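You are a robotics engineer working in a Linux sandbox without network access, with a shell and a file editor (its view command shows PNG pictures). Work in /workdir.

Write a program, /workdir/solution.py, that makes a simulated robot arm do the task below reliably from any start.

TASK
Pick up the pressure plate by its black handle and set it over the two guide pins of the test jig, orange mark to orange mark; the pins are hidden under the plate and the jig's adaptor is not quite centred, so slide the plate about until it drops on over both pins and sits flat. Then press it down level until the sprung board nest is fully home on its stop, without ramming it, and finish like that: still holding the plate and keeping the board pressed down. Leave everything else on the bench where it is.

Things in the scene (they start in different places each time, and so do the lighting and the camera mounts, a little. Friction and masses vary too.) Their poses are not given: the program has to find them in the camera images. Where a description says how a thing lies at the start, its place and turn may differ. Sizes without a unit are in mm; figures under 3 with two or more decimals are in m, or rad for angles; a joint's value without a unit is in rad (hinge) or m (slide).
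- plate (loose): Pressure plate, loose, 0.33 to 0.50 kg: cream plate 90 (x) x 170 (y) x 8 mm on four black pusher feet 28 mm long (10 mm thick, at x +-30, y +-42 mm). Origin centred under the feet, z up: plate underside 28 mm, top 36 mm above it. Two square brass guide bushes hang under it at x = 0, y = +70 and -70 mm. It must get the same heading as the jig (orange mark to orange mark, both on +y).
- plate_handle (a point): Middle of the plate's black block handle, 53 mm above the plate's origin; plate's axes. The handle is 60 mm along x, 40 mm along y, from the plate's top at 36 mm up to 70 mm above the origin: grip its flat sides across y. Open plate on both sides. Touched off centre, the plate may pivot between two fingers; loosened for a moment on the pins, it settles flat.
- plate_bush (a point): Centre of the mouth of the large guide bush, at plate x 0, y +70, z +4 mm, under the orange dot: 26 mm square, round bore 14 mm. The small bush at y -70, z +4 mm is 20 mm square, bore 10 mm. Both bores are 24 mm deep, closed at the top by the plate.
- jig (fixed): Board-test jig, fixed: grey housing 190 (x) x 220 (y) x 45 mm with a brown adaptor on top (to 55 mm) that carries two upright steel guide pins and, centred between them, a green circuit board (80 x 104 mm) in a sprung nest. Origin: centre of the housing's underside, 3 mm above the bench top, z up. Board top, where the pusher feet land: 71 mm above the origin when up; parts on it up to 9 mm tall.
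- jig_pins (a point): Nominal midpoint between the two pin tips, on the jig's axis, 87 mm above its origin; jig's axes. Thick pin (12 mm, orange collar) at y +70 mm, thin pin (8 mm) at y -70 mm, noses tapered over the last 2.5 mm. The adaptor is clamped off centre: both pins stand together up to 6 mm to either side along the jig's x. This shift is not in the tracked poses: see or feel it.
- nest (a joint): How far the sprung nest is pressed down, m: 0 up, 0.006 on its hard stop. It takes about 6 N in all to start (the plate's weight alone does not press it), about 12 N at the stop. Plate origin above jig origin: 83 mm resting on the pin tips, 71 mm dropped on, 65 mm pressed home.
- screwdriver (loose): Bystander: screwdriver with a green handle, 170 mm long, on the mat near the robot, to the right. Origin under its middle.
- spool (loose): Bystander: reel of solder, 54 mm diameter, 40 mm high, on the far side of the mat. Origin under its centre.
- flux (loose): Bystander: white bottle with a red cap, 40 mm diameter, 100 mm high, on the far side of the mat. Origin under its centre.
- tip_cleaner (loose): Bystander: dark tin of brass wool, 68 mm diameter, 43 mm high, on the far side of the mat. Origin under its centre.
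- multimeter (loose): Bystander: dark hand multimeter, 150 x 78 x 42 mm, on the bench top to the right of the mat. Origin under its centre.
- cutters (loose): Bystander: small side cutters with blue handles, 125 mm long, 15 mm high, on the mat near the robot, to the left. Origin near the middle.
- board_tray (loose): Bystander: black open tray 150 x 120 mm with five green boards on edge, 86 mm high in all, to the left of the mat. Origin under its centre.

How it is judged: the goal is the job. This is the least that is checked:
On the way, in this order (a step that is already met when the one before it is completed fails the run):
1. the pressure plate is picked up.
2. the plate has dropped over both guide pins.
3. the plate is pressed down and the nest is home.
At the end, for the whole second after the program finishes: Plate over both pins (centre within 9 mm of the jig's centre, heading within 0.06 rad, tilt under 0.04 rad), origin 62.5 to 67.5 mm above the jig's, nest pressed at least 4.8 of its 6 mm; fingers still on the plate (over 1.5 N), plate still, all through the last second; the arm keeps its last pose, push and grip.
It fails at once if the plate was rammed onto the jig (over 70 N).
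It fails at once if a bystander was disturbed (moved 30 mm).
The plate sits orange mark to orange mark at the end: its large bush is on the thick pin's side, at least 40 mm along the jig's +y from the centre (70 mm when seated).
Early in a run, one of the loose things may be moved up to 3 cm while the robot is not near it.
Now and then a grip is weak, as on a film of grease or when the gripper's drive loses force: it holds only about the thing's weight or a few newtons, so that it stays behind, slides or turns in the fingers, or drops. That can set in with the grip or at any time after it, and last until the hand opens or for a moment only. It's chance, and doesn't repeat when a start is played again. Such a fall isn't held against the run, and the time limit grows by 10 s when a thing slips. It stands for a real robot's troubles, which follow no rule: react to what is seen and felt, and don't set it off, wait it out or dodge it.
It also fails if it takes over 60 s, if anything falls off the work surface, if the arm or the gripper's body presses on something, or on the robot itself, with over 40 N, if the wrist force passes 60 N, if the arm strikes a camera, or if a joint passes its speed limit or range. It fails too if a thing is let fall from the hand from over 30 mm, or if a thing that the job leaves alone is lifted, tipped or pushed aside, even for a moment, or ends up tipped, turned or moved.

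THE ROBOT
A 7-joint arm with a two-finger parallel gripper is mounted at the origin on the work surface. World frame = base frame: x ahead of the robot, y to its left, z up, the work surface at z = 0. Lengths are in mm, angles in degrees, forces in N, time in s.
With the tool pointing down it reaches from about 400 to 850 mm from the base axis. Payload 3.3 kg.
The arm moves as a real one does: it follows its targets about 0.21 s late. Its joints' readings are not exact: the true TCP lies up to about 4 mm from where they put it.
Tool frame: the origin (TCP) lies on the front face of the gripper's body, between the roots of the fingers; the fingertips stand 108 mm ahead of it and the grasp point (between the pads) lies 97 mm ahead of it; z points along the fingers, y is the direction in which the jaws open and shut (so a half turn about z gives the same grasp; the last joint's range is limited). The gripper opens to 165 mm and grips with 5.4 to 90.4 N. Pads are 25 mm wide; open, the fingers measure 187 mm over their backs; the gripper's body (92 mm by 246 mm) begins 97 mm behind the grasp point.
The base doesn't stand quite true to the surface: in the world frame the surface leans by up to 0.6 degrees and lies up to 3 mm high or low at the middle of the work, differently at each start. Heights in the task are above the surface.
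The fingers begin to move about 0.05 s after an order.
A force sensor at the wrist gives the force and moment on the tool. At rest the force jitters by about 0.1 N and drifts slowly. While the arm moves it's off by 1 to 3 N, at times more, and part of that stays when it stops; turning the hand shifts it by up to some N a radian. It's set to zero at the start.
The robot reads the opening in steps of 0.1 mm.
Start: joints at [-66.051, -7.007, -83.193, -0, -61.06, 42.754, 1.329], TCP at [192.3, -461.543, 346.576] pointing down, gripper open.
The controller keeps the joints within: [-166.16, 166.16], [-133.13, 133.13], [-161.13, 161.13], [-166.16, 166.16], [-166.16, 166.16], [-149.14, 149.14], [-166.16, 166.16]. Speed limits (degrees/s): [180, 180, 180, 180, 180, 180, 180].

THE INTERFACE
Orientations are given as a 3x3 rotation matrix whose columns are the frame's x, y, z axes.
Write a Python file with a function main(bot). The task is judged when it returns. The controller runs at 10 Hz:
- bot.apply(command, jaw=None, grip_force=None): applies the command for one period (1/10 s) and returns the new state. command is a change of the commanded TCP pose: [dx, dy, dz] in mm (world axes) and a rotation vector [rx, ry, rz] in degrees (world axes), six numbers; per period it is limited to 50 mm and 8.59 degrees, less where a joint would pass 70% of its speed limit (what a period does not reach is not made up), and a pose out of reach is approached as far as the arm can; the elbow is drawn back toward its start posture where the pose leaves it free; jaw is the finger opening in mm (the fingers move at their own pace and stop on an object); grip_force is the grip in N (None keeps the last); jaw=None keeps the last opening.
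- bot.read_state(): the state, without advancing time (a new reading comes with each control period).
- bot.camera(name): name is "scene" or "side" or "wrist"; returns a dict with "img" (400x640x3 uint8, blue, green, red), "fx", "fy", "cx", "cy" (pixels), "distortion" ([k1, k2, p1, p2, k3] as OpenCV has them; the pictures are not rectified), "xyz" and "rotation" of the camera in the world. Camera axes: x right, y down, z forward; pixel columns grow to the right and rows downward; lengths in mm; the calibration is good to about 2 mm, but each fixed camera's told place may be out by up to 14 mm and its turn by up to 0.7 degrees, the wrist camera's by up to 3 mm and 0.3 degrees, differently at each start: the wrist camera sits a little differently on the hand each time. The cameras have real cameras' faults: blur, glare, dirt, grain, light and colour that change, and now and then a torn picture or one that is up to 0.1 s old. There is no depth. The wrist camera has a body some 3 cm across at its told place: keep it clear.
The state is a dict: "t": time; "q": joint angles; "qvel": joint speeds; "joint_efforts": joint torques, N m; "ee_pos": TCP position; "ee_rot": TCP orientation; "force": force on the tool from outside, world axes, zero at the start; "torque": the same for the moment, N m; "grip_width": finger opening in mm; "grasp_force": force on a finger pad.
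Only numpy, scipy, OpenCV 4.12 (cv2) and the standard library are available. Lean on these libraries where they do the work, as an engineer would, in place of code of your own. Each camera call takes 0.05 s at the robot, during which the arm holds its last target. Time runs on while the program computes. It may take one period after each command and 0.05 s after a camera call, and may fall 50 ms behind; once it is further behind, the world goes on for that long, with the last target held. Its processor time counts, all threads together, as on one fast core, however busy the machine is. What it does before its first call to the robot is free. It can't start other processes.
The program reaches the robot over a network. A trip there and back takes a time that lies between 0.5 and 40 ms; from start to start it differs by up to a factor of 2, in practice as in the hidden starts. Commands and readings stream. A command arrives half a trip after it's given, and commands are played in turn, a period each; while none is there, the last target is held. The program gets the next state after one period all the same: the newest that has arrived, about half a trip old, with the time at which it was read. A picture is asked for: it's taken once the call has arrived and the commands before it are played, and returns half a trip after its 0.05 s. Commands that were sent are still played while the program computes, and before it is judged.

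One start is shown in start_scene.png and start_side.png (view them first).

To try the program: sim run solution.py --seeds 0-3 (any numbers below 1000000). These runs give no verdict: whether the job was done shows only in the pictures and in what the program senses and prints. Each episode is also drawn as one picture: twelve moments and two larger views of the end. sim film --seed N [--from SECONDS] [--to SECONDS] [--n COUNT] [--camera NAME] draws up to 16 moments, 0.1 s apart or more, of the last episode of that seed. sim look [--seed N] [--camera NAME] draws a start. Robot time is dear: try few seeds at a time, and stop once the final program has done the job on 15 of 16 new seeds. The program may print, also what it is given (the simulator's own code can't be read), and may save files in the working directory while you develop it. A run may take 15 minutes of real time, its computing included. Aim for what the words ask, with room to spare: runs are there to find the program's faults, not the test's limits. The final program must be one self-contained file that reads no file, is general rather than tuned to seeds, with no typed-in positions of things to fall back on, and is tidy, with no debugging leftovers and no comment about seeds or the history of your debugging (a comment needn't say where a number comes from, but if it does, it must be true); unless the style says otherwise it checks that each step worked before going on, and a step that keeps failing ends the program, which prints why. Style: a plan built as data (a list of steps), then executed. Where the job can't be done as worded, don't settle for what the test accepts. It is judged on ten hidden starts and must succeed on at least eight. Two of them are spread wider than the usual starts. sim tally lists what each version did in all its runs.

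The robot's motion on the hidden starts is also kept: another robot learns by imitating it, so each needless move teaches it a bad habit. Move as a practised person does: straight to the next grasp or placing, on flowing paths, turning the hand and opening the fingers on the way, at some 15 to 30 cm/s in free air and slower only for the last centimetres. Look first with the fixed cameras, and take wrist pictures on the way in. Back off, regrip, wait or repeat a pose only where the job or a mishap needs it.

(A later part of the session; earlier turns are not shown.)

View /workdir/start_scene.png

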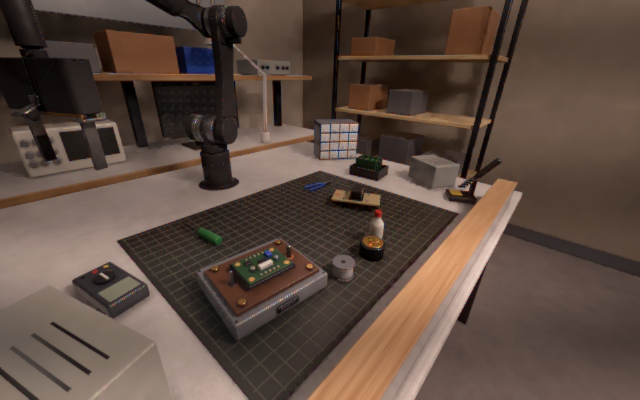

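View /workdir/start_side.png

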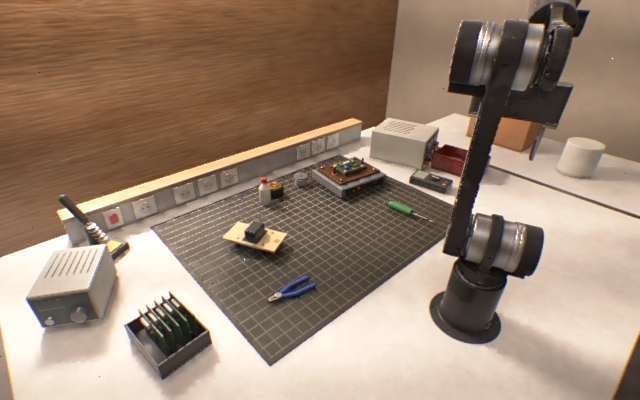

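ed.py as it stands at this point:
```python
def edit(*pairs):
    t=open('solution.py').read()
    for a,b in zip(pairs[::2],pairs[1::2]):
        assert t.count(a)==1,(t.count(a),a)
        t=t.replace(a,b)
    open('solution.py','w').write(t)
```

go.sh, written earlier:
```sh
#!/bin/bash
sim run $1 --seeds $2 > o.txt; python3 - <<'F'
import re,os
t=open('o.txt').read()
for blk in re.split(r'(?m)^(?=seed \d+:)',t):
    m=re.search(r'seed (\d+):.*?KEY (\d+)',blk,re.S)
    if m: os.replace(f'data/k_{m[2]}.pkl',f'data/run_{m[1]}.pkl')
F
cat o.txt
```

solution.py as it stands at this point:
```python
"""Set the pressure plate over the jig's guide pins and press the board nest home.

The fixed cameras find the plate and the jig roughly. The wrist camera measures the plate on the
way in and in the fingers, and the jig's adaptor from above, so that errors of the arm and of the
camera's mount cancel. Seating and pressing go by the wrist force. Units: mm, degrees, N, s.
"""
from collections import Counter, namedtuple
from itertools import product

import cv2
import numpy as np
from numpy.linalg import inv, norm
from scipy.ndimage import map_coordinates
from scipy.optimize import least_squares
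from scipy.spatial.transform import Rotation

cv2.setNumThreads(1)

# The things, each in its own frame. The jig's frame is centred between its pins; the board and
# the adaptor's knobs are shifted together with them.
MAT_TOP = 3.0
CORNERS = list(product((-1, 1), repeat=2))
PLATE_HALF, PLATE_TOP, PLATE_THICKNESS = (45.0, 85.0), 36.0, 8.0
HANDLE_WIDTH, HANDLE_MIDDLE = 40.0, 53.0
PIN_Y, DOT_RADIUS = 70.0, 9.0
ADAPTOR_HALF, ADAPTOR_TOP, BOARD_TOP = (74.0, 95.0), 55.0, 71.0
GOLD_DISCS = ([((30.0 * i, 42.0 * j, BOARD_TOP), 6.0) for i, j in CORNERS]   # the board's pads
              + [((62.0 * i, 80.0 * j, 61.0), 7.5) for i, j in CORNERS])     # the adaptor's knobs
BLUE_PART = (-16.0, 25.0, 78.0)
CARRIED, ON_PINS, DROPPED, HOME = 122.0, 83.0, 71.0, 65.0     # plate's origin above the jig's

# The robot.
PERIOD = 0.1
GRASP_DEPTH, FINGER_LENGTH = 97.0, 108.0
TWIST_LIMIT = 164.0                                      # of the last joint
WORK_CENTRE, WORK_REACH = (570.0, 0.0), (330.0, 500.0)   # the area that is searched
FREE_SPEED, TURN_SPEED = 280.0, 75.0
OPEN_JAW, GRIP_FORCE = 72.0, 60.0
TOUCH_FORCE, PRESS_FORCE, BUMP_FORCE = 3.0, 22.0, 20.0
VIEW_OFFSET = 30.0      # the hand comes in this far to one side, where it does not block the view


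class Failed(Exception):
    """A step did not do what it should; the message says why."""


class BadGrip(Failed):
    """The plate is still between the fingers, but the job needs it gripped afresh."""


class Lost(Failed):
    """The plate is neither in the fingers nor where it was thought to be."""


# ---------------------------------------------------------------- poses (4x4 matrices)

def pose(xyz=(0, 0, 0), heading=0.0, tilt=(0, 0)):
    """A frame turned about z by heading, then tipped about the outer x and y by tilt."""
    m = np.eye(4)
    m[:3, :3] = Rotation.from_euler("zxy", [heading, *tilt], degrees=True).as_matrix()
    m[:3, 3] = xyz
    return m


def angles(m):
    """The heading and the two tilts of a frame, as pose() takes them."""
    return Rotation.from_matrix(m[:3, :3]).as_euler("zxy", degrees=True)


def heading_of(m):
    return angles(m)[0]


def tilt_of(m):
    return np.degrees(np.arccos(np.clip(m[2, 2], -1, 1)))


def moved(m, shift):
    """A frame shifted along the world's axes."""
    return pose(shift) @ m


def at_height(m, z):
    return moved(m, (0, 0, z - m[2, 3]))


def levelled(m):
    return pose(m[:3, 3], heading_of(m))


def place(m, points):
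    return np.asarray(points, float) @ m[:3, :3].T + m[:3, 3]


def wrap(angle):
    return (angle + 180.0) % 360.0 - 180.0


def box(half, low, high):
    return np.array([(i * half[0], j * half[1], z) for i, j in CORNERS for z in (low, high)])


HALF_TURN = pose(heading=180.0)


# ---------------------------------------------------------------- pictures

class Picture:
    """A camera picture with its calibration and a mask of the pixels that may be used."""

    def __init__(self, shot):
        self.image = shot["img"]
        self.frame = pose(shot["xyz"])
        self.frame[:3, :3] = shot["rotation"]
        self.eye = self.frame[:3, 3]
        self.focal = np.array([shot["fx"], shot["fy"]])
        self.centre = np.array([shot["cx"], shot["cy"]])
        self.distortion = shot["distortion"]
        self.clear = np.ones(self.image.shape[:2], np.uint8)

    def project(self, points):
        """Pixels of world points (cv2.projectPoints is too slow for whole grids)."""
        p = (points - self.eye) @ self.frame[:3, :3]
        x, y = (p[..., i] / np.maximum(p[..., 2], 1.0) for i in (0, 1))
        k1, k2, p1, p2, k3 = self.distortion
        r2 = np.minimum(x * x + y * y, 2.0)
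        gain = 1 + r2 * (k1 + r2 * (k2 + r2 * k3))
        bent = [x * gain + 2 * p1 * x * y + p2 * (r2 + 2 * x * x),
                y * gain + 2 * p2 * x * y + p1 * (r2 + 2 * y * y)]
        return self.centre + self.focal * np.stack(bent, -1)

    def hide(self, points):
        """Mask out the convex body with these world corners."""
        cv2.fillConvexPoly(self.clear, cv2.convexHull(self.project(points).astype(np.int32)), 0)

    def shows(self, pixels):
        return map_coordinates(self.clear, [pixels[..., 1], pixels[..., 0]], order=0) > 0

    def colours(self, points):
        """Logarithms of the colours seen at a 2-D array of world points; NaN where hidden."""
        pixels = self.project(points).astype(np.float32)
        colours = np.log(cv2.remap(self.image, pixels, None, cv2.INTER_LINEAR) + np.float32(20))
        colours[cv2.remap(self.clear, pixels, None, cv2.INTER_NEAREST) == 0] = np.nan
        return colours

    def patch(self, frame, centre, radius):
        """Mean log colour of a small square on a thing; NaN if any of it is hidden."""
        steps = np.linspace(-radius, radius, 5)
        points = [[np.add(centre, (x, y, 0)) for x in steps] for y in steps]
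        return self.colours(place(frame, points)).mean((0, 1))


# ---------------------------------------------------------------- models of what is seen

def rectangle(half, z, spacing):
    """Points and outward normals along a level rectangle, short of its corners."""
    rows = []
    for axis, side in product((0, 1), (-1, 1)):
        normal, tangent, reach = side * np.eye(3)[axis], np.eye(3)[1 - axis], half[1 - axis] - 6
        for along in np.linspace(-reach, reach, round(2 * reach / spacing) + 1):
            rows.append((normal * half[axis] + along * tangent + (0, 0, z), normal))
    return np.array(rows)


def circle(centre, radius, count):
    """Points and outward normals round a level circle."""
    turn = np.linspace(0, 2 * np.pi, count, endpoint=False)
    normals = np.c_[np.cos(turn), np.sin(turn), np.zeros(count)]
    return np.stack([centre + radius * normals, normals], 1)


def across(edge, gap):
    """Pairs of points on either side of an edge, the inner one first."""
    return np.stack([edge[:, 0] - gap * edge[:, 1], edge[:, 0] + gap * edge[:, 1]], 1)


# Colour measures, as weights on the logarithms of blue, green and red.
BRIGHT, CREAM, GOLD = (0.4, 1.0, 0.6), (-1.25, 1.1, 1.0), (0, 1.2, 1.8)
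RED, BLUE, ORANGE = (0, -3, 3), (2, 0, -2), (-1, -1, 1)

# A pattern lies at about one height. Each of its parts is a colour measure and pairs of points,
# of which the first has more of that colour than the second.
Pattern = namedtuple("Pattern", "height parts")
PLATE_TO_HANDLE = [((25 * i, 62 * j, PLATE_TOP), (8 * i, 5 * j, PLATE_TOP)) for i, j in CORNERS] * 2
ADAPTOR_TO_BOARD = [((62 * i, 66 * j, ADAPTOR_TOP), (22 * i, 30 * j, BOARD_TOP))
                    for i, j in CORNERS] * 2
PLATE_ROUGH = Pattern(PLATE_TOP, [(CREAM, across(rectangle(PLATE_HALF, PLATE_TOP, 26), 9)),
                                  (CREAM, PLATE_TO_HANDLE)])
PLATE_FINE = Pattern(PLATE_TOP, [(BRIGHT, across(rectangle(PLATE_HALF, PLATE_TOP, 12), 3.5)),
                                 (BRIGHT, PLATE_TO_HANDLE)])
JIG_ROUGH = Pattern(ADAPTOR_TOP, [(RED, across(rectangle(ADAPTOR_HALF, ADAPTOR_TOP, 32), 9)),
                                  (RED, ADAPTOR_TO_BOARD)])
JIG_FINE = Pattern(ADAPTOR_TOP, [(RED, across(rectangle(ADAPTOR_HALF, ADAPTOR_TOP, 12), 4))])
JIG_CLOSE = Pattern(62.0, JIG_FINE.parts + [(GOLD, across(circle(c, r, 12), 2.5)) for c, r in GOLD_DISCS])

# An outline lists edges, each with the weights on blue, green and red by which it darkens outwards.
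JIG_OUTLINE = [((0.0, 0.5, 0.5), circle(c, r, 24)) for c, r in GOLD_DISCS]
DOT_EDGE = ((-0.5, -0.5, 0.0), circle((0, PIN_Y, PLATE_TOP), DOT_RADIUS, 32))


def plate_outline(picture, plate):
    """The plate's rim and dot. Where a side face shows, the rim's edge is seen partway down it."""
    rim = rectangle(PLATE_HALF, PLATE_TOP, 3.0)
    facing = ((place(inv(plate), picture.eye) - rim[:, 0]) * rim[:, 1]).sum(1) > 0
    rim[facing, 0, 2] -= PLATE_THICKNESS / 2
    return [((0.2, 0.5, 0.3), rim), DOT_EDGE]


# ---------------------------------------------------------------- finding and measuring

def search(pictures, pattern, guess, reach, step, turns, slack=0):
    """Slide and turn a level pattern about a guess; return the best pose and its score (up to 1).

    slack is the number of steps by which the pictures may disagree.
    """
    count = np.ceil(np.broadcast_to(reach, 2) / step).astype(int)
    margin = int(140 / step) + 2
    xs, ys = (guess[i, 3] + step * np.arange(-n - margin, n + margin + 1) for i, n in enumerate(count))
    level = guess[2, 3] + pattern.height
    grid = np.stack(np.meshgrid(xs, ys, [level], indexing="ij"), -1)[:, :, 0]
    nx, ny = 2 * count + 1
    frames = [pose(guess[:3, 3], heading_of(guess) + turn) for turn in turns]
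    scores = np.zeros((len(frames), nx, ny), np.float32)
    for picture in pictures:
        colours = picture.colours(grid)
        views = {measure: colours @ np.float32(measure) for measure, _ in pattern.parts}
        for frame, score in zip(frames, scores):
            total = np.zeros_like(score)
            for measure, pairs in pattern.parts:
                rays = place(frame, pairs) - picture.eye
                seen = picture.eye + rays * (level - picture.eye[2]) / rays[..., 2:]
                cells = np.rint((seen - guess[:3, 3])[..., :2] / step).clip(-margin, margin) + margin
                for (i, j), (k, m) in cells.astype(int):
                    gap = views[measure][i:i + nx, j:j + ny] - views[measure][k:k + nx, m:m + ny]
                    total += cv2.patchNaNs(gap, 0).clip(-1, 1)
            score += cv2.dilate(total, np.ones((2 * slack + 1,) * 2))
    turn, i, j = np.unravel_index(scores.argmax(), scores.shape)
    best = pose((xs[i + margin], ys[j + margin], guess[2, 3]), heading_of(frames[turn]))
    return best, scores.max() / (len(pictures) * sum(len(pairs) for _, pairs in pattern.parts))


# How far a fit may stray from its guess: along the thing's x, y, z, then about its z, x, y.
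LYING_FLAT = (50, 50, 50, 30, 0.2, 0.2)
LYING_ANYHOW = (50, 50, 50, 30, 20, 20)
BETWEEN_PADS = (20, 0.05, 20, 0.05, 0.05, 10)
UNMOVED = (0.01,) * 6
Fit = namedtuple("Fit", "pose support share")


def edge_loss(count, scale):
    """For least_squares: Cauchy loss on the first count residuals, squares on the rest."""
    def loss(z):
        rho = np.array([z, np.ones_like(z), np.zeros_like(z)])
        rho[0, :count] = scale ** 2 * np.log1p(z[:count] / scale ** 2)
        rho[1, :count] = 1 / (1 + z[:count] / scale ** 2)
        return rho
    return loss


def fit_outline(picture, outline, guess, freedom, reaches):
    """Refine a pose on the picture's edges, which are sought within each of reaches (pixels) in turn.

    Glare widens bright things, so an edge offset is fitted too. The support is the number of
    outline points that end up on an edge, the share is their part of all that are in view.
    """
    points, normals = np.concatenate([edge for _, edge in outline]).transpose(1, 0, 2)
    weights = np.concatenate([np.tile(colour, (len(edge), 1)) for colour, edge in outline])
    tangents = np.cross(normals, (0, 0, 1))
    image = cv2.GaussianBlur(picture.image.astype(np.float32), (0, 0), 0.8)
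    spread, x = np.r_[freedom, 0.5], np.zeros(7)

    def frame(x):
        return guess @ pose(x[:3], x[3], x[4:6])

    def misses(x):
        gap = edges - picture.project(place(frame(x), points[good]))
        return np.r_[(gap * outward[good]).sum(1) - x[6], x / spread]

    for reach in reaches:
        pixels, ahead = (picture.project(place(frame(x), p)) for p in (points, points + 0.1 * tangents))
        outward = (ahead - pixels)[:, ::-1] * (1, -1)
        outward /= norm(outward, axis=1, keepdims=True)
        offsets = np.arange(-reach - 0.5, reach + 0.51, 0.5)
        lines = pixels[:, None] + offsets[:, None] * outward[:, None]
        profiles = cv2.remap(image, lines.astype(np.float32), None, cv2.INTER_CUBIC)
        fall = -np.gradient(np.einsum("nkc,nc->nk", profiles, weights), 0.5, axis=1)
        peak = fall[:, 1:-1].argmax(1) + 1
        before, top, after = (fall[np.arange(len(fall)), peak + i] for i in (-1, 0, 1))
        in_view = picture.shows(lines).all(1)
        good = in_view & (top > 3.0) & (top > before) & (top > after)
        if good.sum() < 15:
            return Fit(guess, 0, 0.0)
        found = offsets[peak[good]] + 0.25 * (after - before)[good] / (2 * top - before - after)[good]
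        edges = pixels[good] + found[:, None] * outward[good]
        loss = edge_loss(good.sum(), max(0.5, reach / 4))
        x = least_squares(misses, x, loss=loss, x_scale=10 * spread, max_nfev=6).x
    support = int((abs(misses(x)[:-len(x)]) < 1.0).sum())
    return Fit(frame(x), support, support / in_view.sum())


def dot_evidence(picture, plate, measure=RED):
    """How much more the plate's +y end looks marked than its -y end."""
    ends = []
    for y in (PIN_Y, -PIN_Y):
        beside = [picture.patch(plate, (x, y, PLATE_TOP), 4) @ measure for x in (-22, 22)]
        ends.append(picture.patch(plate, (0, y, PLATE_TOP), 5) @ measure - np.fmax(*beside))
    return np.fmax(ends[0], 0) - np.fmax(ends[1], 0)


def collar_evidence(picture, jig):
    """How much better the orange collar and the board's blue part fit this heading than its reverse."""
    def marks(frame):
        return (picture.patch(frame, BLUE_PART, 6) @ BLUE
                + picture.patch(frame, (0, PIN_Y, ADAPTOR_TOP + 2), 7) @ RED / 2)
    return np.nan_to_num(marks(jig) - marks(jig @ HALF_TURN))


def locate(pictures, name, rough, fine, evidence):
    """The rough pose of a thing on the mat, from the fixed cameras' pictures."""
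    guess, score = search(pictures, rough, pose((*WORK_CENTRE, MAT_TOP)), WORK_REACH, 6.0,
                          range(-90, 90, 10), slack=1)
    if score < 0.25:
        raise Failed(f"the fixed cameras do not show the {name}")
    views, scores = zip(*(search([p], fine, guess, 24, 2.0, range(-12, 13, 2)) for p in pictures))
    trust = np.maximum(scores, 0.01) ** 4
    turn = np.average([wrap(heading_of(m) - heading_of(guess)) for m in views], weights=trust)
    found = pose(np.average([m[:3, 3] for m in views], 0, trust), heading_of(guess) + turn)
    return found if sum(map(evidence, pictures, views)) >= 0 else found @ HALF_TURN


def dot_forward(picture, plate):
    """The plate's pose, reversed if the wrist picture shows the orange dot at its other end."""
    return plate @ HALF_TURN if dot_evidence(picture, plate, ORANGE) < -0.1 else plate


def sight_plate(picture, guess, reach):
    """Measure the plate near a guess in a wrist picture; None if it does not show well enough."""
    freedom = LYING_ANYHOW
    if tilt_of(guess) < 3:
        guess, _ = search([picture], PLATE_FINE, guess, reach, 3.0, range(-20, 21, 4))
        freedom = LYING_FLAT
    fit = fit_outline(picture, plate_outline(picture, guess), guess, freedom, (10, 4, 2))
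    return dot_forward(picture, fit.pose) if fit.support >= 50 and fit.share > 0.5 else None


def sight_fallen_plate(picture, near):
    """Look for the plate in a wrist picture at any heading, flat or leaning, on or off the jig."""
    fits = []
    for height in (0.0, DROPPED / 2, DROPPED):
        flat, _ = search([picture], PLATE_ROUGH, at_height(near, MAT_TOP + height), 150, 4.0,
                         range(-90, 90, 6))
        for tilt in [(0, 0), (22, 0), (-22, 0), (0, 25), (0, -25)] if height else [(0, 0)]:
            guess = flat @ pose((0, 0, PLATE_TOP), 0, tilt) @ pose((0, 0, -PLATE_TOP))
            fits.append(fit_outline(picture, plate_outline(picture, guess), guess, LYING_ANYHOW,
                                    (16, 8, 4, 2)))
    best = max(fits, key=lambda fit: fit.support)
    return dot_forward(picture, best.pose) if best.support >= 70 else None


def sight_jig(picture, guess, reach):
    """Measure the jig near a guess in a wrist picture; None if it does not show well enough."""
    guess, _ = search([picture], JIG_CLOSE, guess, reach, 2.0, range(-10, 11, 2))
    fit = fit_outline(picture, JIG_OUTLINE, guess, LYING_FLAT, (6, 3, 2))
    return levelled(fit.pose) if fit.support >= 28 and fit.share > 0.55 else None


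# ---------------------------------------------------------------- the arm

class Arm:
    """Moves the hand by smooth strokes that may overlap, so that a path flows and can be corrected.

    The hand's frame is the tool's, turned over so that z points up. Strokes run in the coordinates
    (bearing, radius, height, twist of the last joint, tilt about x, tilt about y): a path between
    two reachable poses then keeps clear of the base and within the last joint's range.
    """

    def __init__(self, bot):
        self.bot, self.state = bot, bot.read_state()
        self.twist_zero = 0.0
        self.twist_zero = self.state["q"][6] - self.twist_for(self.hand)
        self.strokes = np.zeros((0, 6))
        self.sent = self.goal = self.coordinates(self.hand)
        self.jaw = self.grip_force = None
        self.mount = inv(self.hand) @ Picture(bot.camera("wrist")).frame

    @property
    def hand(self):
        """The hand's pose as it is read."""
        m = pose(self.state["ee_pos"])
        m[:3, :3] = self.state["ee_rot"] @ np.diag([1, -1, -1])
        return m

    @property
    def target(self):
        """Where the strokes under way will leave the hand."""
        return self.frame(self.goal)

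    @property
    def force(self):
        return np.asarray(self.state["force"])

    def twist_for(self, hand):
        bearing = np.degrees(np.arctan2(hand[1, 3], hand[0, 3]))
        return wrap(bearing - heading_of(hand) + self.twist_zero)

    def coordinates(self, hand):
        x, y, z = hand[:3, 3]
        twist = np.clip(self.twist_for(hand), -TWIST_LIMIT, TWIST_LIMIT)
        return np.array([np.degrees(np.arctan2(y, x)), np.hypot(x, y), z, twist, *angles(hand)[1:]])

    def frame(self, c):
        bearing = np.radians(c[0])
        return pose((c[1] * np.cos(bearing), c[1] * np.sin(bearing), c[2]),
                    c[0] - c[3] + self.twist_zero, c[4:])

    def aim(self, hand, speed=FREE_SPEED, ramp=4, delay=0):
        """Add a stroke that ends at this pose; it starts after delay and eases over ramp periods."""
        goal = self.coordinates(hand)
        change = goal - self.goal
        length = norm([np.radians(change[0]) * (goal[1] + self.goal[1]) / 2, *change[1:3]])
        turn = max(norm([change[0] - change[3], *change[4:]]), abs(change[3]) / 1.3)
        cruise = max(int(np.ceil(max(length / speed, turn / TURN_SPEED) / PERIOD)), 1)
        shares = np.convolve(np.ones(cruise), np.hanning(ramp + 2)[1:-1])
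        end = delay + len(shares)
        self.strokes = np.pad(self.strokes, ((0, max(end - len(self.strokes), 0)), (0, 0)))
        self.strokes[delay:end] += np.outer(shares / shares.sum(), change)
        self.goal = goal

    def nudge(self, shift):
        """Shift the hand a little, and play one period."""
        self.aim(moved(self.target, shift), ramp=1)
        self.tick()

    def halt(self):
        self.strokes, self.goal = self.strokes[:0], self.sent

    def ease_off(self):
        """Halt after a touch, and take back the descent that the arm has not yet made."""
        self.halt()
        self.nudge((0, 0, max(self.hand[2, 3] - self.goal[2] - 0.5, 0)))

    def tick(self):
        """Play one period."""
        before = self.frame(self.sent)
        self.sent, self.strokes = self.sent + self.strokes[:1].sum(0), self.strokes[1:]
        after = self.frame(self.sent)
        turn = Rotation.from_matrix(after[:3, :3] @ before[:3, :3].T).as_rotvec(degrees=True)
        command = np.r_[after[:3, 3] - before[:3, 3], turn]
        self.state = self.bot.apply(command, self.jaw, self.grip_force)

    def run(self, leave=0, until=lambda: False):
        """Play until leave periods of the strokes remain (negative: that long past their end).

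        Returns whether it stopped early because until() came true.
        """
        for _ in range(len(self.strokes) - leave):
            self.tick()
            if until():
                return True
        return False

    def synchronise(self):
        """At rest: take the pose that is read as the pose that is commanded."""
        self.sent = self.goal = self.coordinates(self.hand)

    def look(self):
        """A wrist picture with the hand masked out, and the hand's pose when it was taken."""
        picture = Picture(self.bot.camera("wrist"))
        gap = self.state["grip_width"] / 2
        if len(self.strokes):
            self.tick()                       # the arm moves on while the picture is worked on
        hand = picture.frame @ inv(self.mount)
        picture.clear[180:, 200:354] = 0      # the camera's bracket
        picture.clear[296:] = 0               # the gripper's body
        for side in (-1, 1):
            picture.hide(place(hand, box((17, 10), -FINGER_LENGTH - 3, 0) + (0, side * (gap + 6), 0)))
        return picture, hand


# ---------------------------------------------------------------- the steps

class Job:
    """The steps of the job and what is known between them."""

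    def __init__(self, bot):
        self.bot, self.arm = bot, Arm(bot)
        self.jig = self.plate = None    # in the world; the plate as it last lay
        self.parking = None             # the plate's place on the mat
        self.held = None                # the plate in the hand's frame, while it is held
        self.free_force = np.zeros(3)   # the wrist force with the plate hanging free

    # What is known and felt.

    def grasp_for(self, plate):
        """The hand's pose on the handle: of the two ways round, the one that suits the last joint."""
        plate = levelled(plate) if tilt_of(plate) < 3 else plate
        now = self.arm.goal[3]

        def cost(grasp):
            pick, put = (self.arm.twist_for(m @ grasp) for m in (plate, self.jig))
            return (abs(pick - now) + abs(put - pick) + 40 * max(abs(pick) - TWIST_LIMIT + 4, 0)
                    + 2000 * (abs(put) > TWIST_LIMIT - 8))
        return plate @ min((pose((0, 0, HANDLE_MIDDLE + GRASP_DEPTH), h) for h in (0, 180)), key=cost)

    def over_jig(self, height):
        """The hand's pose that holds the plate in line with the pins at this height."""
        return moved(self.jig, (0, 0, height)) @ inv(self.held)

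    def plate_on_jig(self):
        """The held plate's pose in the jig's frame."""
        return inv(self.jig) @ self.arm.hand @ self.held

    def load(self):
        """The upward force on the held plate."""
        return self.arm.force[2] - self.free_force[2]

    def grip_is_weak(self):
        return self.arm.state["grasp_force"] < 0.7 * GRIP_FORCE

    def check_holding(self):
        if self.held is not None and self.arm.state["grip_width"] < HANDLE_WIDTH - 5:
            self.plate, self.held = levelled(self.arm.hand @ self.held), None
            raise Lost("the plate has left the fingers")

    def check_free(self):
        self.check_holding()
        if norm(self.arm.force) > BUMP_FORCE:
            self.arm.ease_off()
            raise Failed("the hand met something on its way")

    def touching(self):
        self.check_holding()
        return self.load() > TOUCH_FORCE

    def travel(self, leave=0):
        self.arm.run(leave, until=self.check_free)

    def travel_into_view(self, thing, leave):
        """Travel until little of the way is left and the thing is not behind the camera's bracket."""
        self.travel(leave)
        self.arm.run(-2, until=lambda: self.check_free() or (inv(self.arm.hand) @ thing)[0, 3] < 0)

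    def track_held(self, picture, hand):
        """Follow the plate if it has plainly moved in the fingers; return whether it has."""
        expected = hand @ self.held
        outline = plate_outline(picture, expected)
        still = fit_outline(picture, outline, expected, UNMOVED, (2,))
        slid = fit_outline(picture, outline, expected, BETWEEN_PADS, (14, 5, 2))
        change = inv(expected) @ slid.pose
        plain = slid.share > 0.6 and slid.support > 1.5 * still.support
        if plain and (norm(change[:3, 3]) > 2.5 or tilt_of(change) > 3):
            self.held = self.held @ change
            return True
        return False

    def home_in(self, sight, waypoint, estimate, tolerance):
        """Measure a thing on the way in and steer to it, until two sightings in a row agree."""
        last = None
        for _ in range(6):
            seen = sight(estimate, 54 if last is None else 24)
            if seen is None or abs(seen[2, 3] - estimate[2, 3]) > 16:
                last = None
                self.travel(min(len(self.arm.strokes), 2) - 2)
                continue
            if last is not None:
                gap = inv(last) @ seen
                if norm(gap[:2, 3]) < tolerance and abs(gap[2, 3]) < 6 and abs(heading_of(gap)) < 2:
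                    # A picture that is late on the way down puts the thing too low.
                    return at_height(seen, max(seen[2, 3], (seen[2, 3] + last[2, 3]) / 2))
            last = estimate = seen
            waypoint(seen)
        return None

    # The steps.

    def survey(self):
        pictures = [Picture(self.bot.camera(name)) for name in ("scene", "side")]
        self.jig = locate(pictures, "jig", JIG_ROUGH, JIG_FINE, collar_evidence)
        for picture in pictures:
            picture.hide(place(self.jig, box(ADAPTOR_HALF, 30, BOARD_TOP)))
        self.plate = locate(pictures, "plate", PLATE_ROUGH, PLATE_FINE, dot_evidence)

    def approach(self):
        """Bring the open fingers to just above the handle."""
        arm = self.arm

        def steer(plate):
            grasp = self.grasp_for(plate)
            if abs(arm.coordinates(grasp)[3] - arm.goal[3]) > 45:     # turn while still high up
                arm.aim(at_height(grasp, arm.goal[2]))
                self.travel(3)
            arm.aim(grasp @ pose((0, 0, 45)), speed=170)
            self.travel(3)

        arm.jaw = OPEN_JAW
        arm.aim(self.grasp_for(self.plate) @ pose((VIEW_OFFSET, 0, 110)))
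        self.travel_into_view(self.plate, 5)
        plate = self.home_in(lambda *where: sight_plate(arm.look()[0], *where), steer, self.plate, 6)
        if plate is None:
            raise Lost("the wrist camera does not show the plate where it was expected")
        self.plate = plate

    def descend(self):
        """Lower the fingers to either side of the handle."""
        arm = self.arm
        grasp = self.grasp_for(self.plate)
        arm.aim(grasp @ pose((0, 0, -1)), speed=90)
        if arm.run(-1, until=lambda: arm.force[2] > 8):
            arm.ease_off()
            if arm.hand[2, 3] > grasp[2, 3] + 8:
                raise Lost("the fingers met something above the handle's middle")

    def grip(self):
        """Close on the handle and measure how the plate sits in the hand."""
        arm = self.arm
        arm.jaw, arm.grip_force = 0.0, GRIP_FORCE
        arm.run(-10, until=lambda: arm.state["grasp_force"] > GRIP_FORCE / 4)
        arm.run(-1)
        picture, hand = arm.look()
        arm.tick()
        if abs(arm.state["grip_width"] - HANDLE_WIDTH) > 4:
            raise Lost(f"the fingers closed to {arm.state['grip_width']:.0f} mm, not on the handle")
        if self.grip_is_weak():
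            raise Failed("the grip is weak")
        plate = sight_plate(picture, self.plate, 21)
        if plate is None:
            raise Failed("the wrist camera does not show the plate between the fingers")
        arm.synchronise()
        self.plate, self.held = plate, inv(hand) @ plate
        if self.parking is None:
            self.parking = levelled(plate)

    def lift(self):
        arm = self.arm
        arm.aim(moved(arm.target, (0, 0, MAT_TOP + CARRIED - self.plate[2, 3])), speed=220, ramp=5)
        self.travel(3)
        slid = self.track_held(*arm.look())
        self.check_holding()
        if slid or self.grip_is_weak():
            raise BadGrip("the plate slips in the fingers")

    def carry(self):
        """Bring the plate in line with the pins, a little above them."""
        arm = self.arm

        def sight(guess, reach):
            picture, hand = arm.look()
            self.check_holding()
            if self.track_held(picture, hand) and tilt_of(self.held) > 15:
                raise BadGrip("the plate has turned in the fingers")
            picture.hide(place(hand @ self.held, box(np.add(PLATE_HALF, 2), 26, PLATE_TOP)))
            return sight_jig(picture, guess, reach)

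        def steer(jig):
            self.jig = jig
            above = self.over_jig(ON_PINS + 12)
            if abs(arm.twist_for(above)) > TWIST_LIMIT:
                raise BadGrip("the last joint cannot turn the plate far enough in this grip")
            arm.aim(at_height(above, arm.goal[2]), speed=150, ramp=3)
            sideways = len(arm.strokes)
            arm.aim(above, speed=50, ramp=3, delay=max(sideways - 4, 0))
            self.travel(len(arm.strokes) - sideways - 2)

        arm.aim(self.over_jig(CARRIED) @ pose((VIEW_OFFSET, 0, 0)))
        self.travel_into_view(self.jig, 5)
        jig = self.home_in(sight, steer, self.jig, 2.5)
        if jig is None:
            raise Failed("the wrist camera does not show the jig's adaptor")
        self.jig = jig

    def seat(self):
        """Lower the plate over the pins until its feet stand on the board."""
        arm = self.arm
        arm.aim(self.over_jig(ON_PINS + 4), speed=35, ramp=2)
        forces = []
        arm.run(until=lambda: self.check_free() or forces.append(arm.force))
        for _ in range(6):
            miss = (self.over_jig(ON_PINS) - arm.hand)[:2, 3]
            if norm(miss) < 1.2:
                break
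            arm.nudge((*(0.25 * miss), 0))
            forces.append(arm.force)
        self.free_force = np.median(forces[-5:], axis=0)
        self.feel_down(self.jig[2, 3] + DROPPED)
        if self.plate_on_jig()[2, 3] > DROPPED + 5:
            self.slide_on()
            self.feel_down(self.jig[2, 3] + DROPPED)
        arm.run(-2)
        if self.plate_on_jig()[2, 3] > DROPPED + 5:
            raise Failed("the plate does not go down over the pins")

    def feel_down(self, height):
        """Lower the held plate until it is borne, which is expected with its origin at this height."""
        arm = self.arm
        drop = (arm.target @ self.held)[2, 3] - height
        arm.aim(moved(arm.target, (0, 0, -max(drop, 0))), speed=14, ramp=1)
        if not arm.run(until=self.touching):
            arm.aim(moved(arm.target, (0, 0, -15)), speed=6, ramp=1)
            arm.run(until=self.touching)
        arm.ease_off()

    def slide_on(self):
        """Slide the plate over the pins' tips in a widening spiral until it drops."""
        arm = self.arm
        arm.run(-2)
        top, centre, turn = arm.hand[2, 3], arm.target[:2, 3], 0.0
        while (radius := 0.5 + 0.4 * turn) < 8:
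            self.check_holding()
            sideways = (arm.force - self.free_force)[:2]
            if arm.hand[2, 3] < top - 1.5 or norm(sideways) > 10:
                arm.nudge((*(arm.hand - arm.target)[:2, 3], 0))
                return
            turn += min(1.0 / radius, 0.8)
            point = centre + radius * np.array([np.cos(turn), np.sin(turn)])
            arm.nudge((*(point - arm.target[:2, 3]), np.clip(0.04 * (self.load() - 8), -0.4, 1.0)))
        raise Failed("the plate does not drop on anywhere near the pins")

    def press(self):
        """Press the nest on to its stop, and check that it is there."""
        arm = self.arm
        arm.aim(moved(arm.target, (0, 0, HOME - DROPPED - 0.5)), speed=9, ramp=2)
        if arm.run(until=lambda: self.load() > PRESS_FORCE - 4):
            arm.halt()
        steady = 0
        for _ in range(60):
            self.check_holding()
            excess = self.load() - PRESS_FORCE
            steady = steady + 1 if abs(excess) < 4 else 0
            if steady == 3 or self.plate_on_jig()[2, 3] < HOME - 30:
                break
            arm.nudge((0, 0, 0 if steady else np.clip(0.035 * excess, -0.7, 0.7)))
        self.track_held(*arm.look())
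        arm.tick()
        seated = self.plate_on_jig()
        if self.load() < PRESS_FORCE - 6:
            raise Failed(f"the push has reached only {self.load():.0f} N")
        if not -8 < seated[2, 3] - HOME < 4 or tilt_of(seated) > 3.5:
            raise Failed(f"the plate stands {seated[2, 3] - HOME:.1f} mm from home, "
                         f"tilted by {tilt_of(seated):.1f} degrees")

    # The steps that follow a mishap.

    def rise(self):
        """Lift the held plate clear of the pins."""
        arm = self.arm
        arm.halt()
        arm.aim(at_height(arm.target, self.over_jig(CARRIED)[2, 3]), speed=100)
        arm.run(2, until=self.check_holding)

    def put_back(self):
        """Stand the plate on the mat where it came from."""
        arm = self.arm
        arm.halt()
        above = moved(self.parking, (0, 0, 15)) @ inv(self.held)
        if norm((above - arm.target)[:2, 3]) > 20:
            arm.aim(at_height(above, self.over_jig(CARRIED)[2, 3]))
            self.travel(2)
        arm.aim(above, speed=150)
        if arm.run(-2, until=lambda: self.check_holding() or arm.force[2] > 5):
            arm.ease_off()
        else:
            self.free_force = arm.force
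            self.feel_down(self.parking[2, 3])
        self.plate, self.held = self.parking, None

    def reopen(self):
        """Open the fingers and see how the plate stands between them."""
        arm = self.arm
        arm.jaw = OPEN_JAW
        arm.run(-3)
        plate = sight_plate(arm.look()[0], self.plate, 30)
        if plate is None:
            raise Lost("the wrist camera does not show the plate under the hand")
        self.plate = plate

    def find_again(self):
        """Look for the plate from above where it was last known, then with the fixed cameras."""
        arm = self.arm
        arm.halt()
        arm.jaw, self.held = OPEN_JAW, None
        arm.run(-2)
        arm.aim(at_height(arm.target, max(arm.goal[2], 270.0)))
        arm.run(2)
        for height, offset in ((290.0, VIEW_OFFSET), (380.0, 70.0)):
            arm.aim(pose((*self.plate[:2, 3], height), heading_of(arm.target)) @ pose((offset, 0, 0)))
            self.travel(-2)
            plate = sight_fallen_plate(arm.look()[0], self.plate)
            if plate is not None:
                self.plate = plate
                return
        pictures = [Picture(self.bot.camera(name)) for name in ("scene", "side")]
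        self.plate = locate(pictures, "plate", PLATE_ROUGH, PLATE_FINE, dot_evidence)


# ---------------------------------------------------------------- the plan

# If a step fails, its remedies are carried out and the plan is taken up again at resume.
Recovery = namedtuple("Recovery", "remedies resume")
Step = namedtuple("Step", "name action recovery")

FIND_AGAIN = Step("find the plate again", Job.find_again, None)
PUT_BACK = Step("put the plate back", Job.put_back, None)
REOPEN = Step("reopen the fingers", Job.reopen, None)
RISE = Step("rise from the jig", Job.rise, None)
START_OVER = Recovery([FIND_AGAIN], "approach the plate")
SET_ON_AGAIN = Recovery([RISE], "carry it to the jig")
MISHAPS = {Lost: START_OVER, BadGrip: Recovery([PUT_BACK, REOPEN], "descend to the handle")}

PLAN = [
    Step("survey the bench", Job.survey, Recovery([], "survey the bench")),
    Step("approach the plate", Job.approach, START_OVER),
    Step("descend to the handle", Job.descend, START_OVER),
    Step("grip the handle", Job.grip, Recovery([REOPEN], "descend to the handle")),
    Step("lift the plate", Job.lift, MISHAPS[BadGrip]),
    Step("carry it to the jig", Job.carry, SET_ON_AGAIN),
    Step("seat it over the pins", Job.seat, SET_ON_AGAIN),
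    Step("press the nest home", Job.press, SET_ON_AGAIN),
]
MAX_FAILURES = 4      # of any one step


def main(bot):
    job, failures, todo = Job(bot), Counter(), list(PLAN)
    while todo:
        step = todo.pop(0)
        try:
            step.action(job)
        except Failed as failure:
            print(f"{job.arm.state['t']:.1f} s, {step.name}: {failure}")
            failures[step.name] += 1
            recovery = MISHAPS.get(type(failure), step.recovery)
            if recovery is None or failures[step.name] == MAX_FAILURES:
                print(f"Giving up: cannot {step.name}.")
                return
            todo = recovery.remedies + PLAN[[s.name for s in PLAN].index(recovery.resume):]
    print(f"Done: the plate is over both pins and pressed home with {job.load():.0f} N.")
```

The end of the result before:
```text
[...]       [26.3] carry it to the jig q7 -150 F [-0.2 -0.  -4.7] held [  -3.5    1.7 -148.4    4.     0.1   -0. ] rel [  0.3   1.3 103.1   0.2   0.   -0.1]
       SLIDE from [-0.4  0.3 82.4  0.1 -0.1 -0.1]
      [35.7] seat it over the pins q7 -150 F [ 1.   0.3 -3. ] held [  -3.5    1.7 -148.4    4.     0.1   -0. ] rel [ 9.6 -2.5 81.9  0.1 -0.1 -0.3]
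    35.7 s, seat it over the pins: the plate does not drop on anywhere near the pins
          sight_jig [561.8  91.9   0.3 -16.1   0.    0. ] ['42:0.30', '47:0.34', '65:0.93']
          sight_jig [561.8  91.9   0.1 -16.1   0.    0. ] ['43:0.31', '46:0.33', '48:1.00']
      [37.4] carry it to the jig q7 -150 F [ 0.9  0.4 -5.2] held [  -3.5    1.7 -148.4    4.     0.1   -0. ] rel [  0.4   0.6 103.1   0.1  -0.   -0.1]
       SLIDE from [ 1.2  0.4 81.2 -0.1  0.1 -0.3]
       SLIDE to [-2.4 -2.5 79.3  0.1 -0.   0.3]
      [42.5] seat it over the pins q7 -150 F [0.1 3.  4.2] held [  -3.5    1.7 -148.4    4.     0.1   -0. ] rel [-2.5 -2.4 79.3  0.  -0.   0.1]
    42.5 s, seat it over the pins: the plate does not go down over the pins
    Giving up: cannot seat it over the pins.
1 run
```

```bash
cd /workdir; python3 - <<'E'
from ed import edit
t=open('solution.py').read()
edit(t[t.index("    def slide_on(self):"):t.index("    def press(self):")],
'''    def slide_on(self):
        """Slide the plate lightly over the pins' tips in a widening spiral until it drops on.

        Once it dips or catches on the pins' tapered noses, it is left to follow their push.
        """
        arm = self.arm
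        arm.run(-2)
        top, centre, turn, caught = arm.hand[2, 3], arm.target[:2, 3], 0.0, 0
        while self.plate_on_jig()[2, 3] > ON_PINS - 7:
            self.check_holding()
            sideways, radius = (arm.force - self.free_force)[:2], 1.5 + 0.4 * turn
            if radius > 8 or caught > 30:
                raise Failed("the plate does not drop on over the pins")
            if caught:
                caught += 1
                shift = np.clip(0.15 * sideways, -0.7, 0.7)
            elif arm.hand[2, 3] < top - 0.8 or norm(sideways) > 6:
                caught = 1
                shift = (arm.hand - arm.target)[:2, 3]
            else:
                turn += 0.9 / radius
                shift = centre + radius * np.array([np.cos(turn), np.sin(turn)]) - arm.target[:2, 3]
            push = 10 if caught else 6
            arm.nudge((*shift, -0.7 if self.load() < 1.5 else 0.04 * (self.load() - push)))

''',
'''        arm.run(-10, until=lambda: arm.state["grasp_force"] > GRIP_FORCE / 4)
        arm.run(-1)
        picture, hand = arm.look()
        arm.tick()
        if abs(arm.state["grip_width"] - HANDLE_WIDTH) > 4:
            raise Lost(f"the fingers closed to {arm.state['grip_width']:.0f} mm, not on the handle")
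        if self.grip_is_weak():
            raise Failed("the grip is weak")
''','''        arm.run(-15, until=lambda: arm.state["grip_width"] < HANDLE_WIDTH + 0.3)
        arm.run(-1)
        picture, hand = arm.look()
        arm.tick()
        if abs(arm.state["grip_width"] - HANDLE_WIDTH) > 8:
            raise Lost(f"the fingers closed to {arm.state['grip_width']:.0f} mm, not on the handle")
        if self.grip_is_weak() or arm.state["grip_width"] > HANDLE_WIDTH + 0.8:
            raise Failed("the grip is weak or askew")
''',
'''        self.travel(leave)
        self.arm.run(-2, until=lambda: self.check_free() or (inv(self.arm.hand) @ thing)[0, 3] < 0)
''','''        def in_view():
            self.check_free()
            x, y = (inv(self.arm.hand) @ thing)[:2, 3]
            return x < (40 if abs(y) > 130 else 0)

        self.travel(leave + 1)
        self.arm.run(-2, until=in_view)
''',
t[t.index("# If a step fails, its"):],
'''# When a step fails, a recovery's remedies are carried out and the plan is taken up again at resume.
# A step lists its recoveries for the first, second, ... failure; after the last the program gives up.
# A lost plate and a bad grip have their own recovery in whichever step they show.
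Step = namedtuple("Step", "name action recoveries")
Recovery = namedtuple("Recovery", "remedies resume")

FIND_AGAIN = Step("find the plate again", Job.find_again, [])
PUT_BACK = Step("put the plate back", Job.put_back, [])
REOPEN = Step("reopen the fingers", Job.reopen, [])
RISE = Step("rise from the jig", Job.rise, [])

LOOK_AGAIN = Recovery([], "survey the bench")
START_OVER = Recovery([FIND_AGAIN], "approach the plate")
CLOSE_AGAIN = Recovery([REOPEN], "descend to the handle")
REGRIP = Recovery([PUT_BACK, REOPEN], "descend to the handle")
SET_ON_AGAIN = Recovery([RISE], "carry it to the jig")
TAKE_BACK = Recovery([RISE, PUT_BACK, REOPEN], "descend to the handle")
MISHAPS = {Lost: [START_OVER] * 4, BadGrip: [REGRIP] * 3}

PLAN = [
    Step("survey the bench", Job.survey, [LOOK_AGAIN] * 3),
    Step("approach the plate", Job.approach, [START_OVER] * 2),
    Step("descend to the handle", Job.descend, [START_OVER] * 2),
    Step("grip the handle", Job.grip, [CLOSE_AGAIN, CLOSE_AGAIN, START_OVER]),
    Step("lift the plate", Job.lift, [REGRIP] * 2),
    Step("carry it to the jig", Job.carry, [SET_ON_AGAIN] * 2),
    Step("seat it over the pins", Job.seat, [SET_ON_AGAIN, TAKE_BACK]),
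    Step("press the nest home", Job.press, [SET_ON_AGAIN, TAKE_BACK]),
]


def main(bot):
    job, failures, todo = Job(bot), Counter(), list(PLAN)
    while todo:
        step = todo.pop(0)
        try:
            step.action(job)
        except Failed as failure:
            print(f"{job.arm.state['t']:.1f} s, {step.name}: {failure}")
            recoveries, kind = MISHAPS.get(type(failure), step.recoveries), (step.name, type(failure))
            if failures[kind] == len(recoveries):
                print(f"Giving up: cannot {step.name}.")
                return
            remedies, resume = recoveries[failures[kind]]
            failures[kind] += 1
            todo = remedies + PLAN[[s.name for s in PLAN].index(resume):]
    print(f"Done: the plate is over both pins and pressed home with {job.load():.0f} N.")
''')
E
cat > try.sh <<'E'
#!/bin/bash
# try.sh seeds 'python patch'
(cat solution.py trace.py; echo "$2"; [[ "$2" == *MODE* ]] && cat inj.py; cat rec.py) > dev.py; ./go.sh dev.py $1 | grep -v -E 'locate|survey|KEY|printed' | cut -c1-200
E
chmod +x try.sh
./try.sh 10 "_sj=sight_jig
def sight_jig(*a):
    r=_sj(*a);return None if r is None else r@pose((4.5,2.5,0))"
./try.sh 12 "_sj=sight_jig
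def sight_jig(*a):
    r=_sj(*a);return None if r is None else r@pose((-3.5,0,0))"
./try.sh 11 "_gf=Job.grasp_for
Job.grasp_for=lambda j,p:_gf(j,p)@pose(heading=15)"
```

```text
seed 10: ran (16.09 s, 0.05 s of it while the program computed)
  peaks (forces smoothed over 0.04 s; joint_speed as a share of its limit): {'wrist_N': 16.2, 'joint_speed': 0.34}
          sight_plate [ 540.9 -250.8    3.5   49.2    0.    -0. ] ['142:0.97']
          sight_plate [ 540.2 -253.5    2.5   48.9   -0.    -0. ] ['98:0.93']
      [2.6] approach the plate q7 -73 F [ 0.5 -0.1 -0.4] held None rel None
      [3.6] descend to the handle q7 -73 F [ 0.1 -0.1 -0.4] held None rel None
          sight_plate [ 539.2 -253.9    1.9   49.    -0.     0. ] ['120:0.94']
      [4.2] grip the handle q7 -73 F [ 0.9 -0.2  2.6] held [   1.2   -2.4 -151.9 -179.8   -0.3   -0.4] rel [  73.1 -456.2   -1.1   61.    -0.     0. ]
      [5.1] lift the plate q7 -73 F [ 0.4 -0.5 -3. ] held [   1.2   -2.4 -151.9 -179.8   -0.3   -0.4] rel [  72.  -456.1   87.3   61.1    0.     0.2]
          sight_jig [568.5 191.9   6.9 -11.5   0.    0. ] ['120:0.94', '120:0.93', '52:0.41', '78:0.61', '99:0.88']
          sight_jig [568.6 192.8   4.3 -11.7   0.    0. ] ['92:0.72', '71:0.56', '48:1.00']
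      [7.9] carry it to the jig q7 31 F [ 0.2 -0.4 -3.7] held [   1.2   -2.4 -151.9 -179.8   -0.3   -0.4] rel [ -0.7  -0.3 101.3   0.2   0.2  -0. ]
       SLIDE from [-0.5  0.3 80.3  0.   0.2 -0. ]
       SLIDE to [-4.3 -2.4 75.9  0.1  0.2 -0. ]
      [12.9] seat it over the pins q7 32 F [ 0.1 -0.2  3.5] held [   1.2   -2.4 -151.9 -179.8   -0.3   -0.4] rel [-5.  -2.6 68.1  0.1  0.2 -0. ]
      [14.8] press the nest home q7 32 F [-1.2  0.  16.3] held [   1.2   -2.4 -151.9 -179.8   -0.3   -0.4] rel [-4.8 -2.6 62.7  0.1  0.2 -0. ]
    Done: the plate is over both pins and pressed home with 20 N.
seed 10 drawn, picture: /workdir/pics/film_44_10.png
1 run
seed 12: ran (15.74 s, 0.06 s of it while the program computed)
  peaks (forces smoothed over 0.04 s; joint_speed as a share of its limit): {'wrist_N': 15.83, 'joint_speed': 0.15}
          sight_plate [611.2 319.6   7.6  10.2  -0.   -0. ] ['150:0.98']
          sight_plate [610.4 320.2   6.   10.3  -0.   -0. ] ['112:0.99']
      [4.4] approach the plate q7 19 F [-0.6  0.9 -0.5] held None rel None
      [5.4] descend to the handle q7 19 F [-0.7  0.4 -0.6] held None rel None
          sight_plate [610.4 319.2   4.8  10.1  -0.   -0. ] ['117:0.93']
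      [6.0] grip the handle q7 19 F [-0.3  0.4  2.4] held [  -0.5    0.4 -154.3  179.9   -0.1   -0.2] rel [-108.9  537.6    1.8   22.    -0.    -0. ]
      [6.9] lift the plate q7 19 F [-0.1  0.5 -2.1] held [  -0.5    0.4 -154.3  179.9   -0.1   -0.2] rel [-108.5  537.9   88.4   22.     0.    -0.1]
          sight_jig [ 590.9 -219.5    7.   -11.1    0.     0. ] ['94:0.75', '95:0.75', '119:0.94', '118:0.94', '89:0.91']
          sight_jig [ 591.5 -219.3    9.9  -10.9    0.     0. ] ['114:0.90', '109:0.87', '48:1.00']
      [9.7] carry it to the jig q7 -8 F [-0.1 -0.2 -3.6] held [  -0.5    0.4 -154.3  179.9   -0.1   -0.2] rel [-0.6  0.6 95.9 -0.3 -0.  -0. ]
      [12.1] seat it over the pins q7 -9 F [ 1.1 -0.   2.4] held [  -0.5    0.4 -154.3  179.9   -0.1   -0.2] rel [ 0.9 -0.2 68.4 -0.  -0.  -0.1]
      [14.4] press the nest home q7 -9 F [-0.4  0.5 16.1] held [  -3.5    0.4 -152.9  179.9   -0.     0.6] rel [ 2.8 -0.2 62.6 -0.  -0.  -0.8]
    Done: the plate is over both pins and pressed home with 19 N.
seed 12 drawn, picture: /workdir/pics/film_45_12.png
1 run
seed 11: ran (17.59 s, 0.33 s of it while the program computed)
  peaks (forces smoothed over 0.04 s; joint_speed as a share of its limit): {'wrist_N': 6.5, 'joint_speed': 0.17}
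          sight_plate [ 560.1 -174.8   -1.   158.6   -0.1   -0. ] ['183:1.00']
          sight_plate [ 560.3 -176.7    0.7  158.4   -0.    -0. ] ['129:1.00']
      [2.6] approach the plate q7 -10 F [ 0.3  0.5 -0.1] held None rel None
      [3.5] descend to the handle q7 -10 F [ 0.1 -0.6  0.4] held None rel None
      [5.3] grip the handle q7 -10 F [-2.2  0.4  6.1] held None rel None
    5.3 s, grip the handle: the grip is weak or askew
          sight_plate [ 559.5 -180.4    0.2  160.2   -0.    -0. ] ['94:0.86']
      [6.2] descend to the handle q7 -11 F [0.  0.2 0.3] held None rel None
      [8.0] grip the handle q7 -12 F [-0.3  0.5 -2. ] held None rel None
    8.0 s, grip the handle: the grip is weak or askew
          sight_plate [ 559.7 -183.1    0.   161.7   -0.    -0. ] ['95:0.90']
      [8.9] descend to the handle q7 -13 F [ 0.4 -0.1  0.4] held None rel None
      [10.6] grip the handle q7 -14 F [-0.2  1.   0.7] held None rel None
    10.6 s, grip the handle: the grip is weak or askew
          sight_fallen_plate [ 560.3 -187.     1.8  163.7   -2.1    0.1] ['136:1.00', '76:0.55', '137:1.00', '79:0.58', '79:0.59', '74:0.53', '37:0.23', '38:0.23', '36:0.22', '37:0.24', '31:0.21']
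          sight_plate [ 560.3 -186.     0.5  163.5   -0.    -0. ] ['138:1.00']
          sight_plate [ 560.6 -186.     0.6  163.4   -0.    -0. ] ['125:1.00']
      [13.5] approach the plate q7 -16 F [ 0.6 -0.7 -0.4] held None rel None
      [14.5] descend to the handle q7 -16 F [-0.   0.1  0.1] held None rel None
      [16.3] grip the handle q7 -16 F [-1.8  0.8  6. ] held None rel None
    16.3 s, grip the handle: the grip is weak or askew
    Giving up: cannot grip the handle.
seed 11 drawn, picture: /workdir/pics/film_46_11.png
1 run
```

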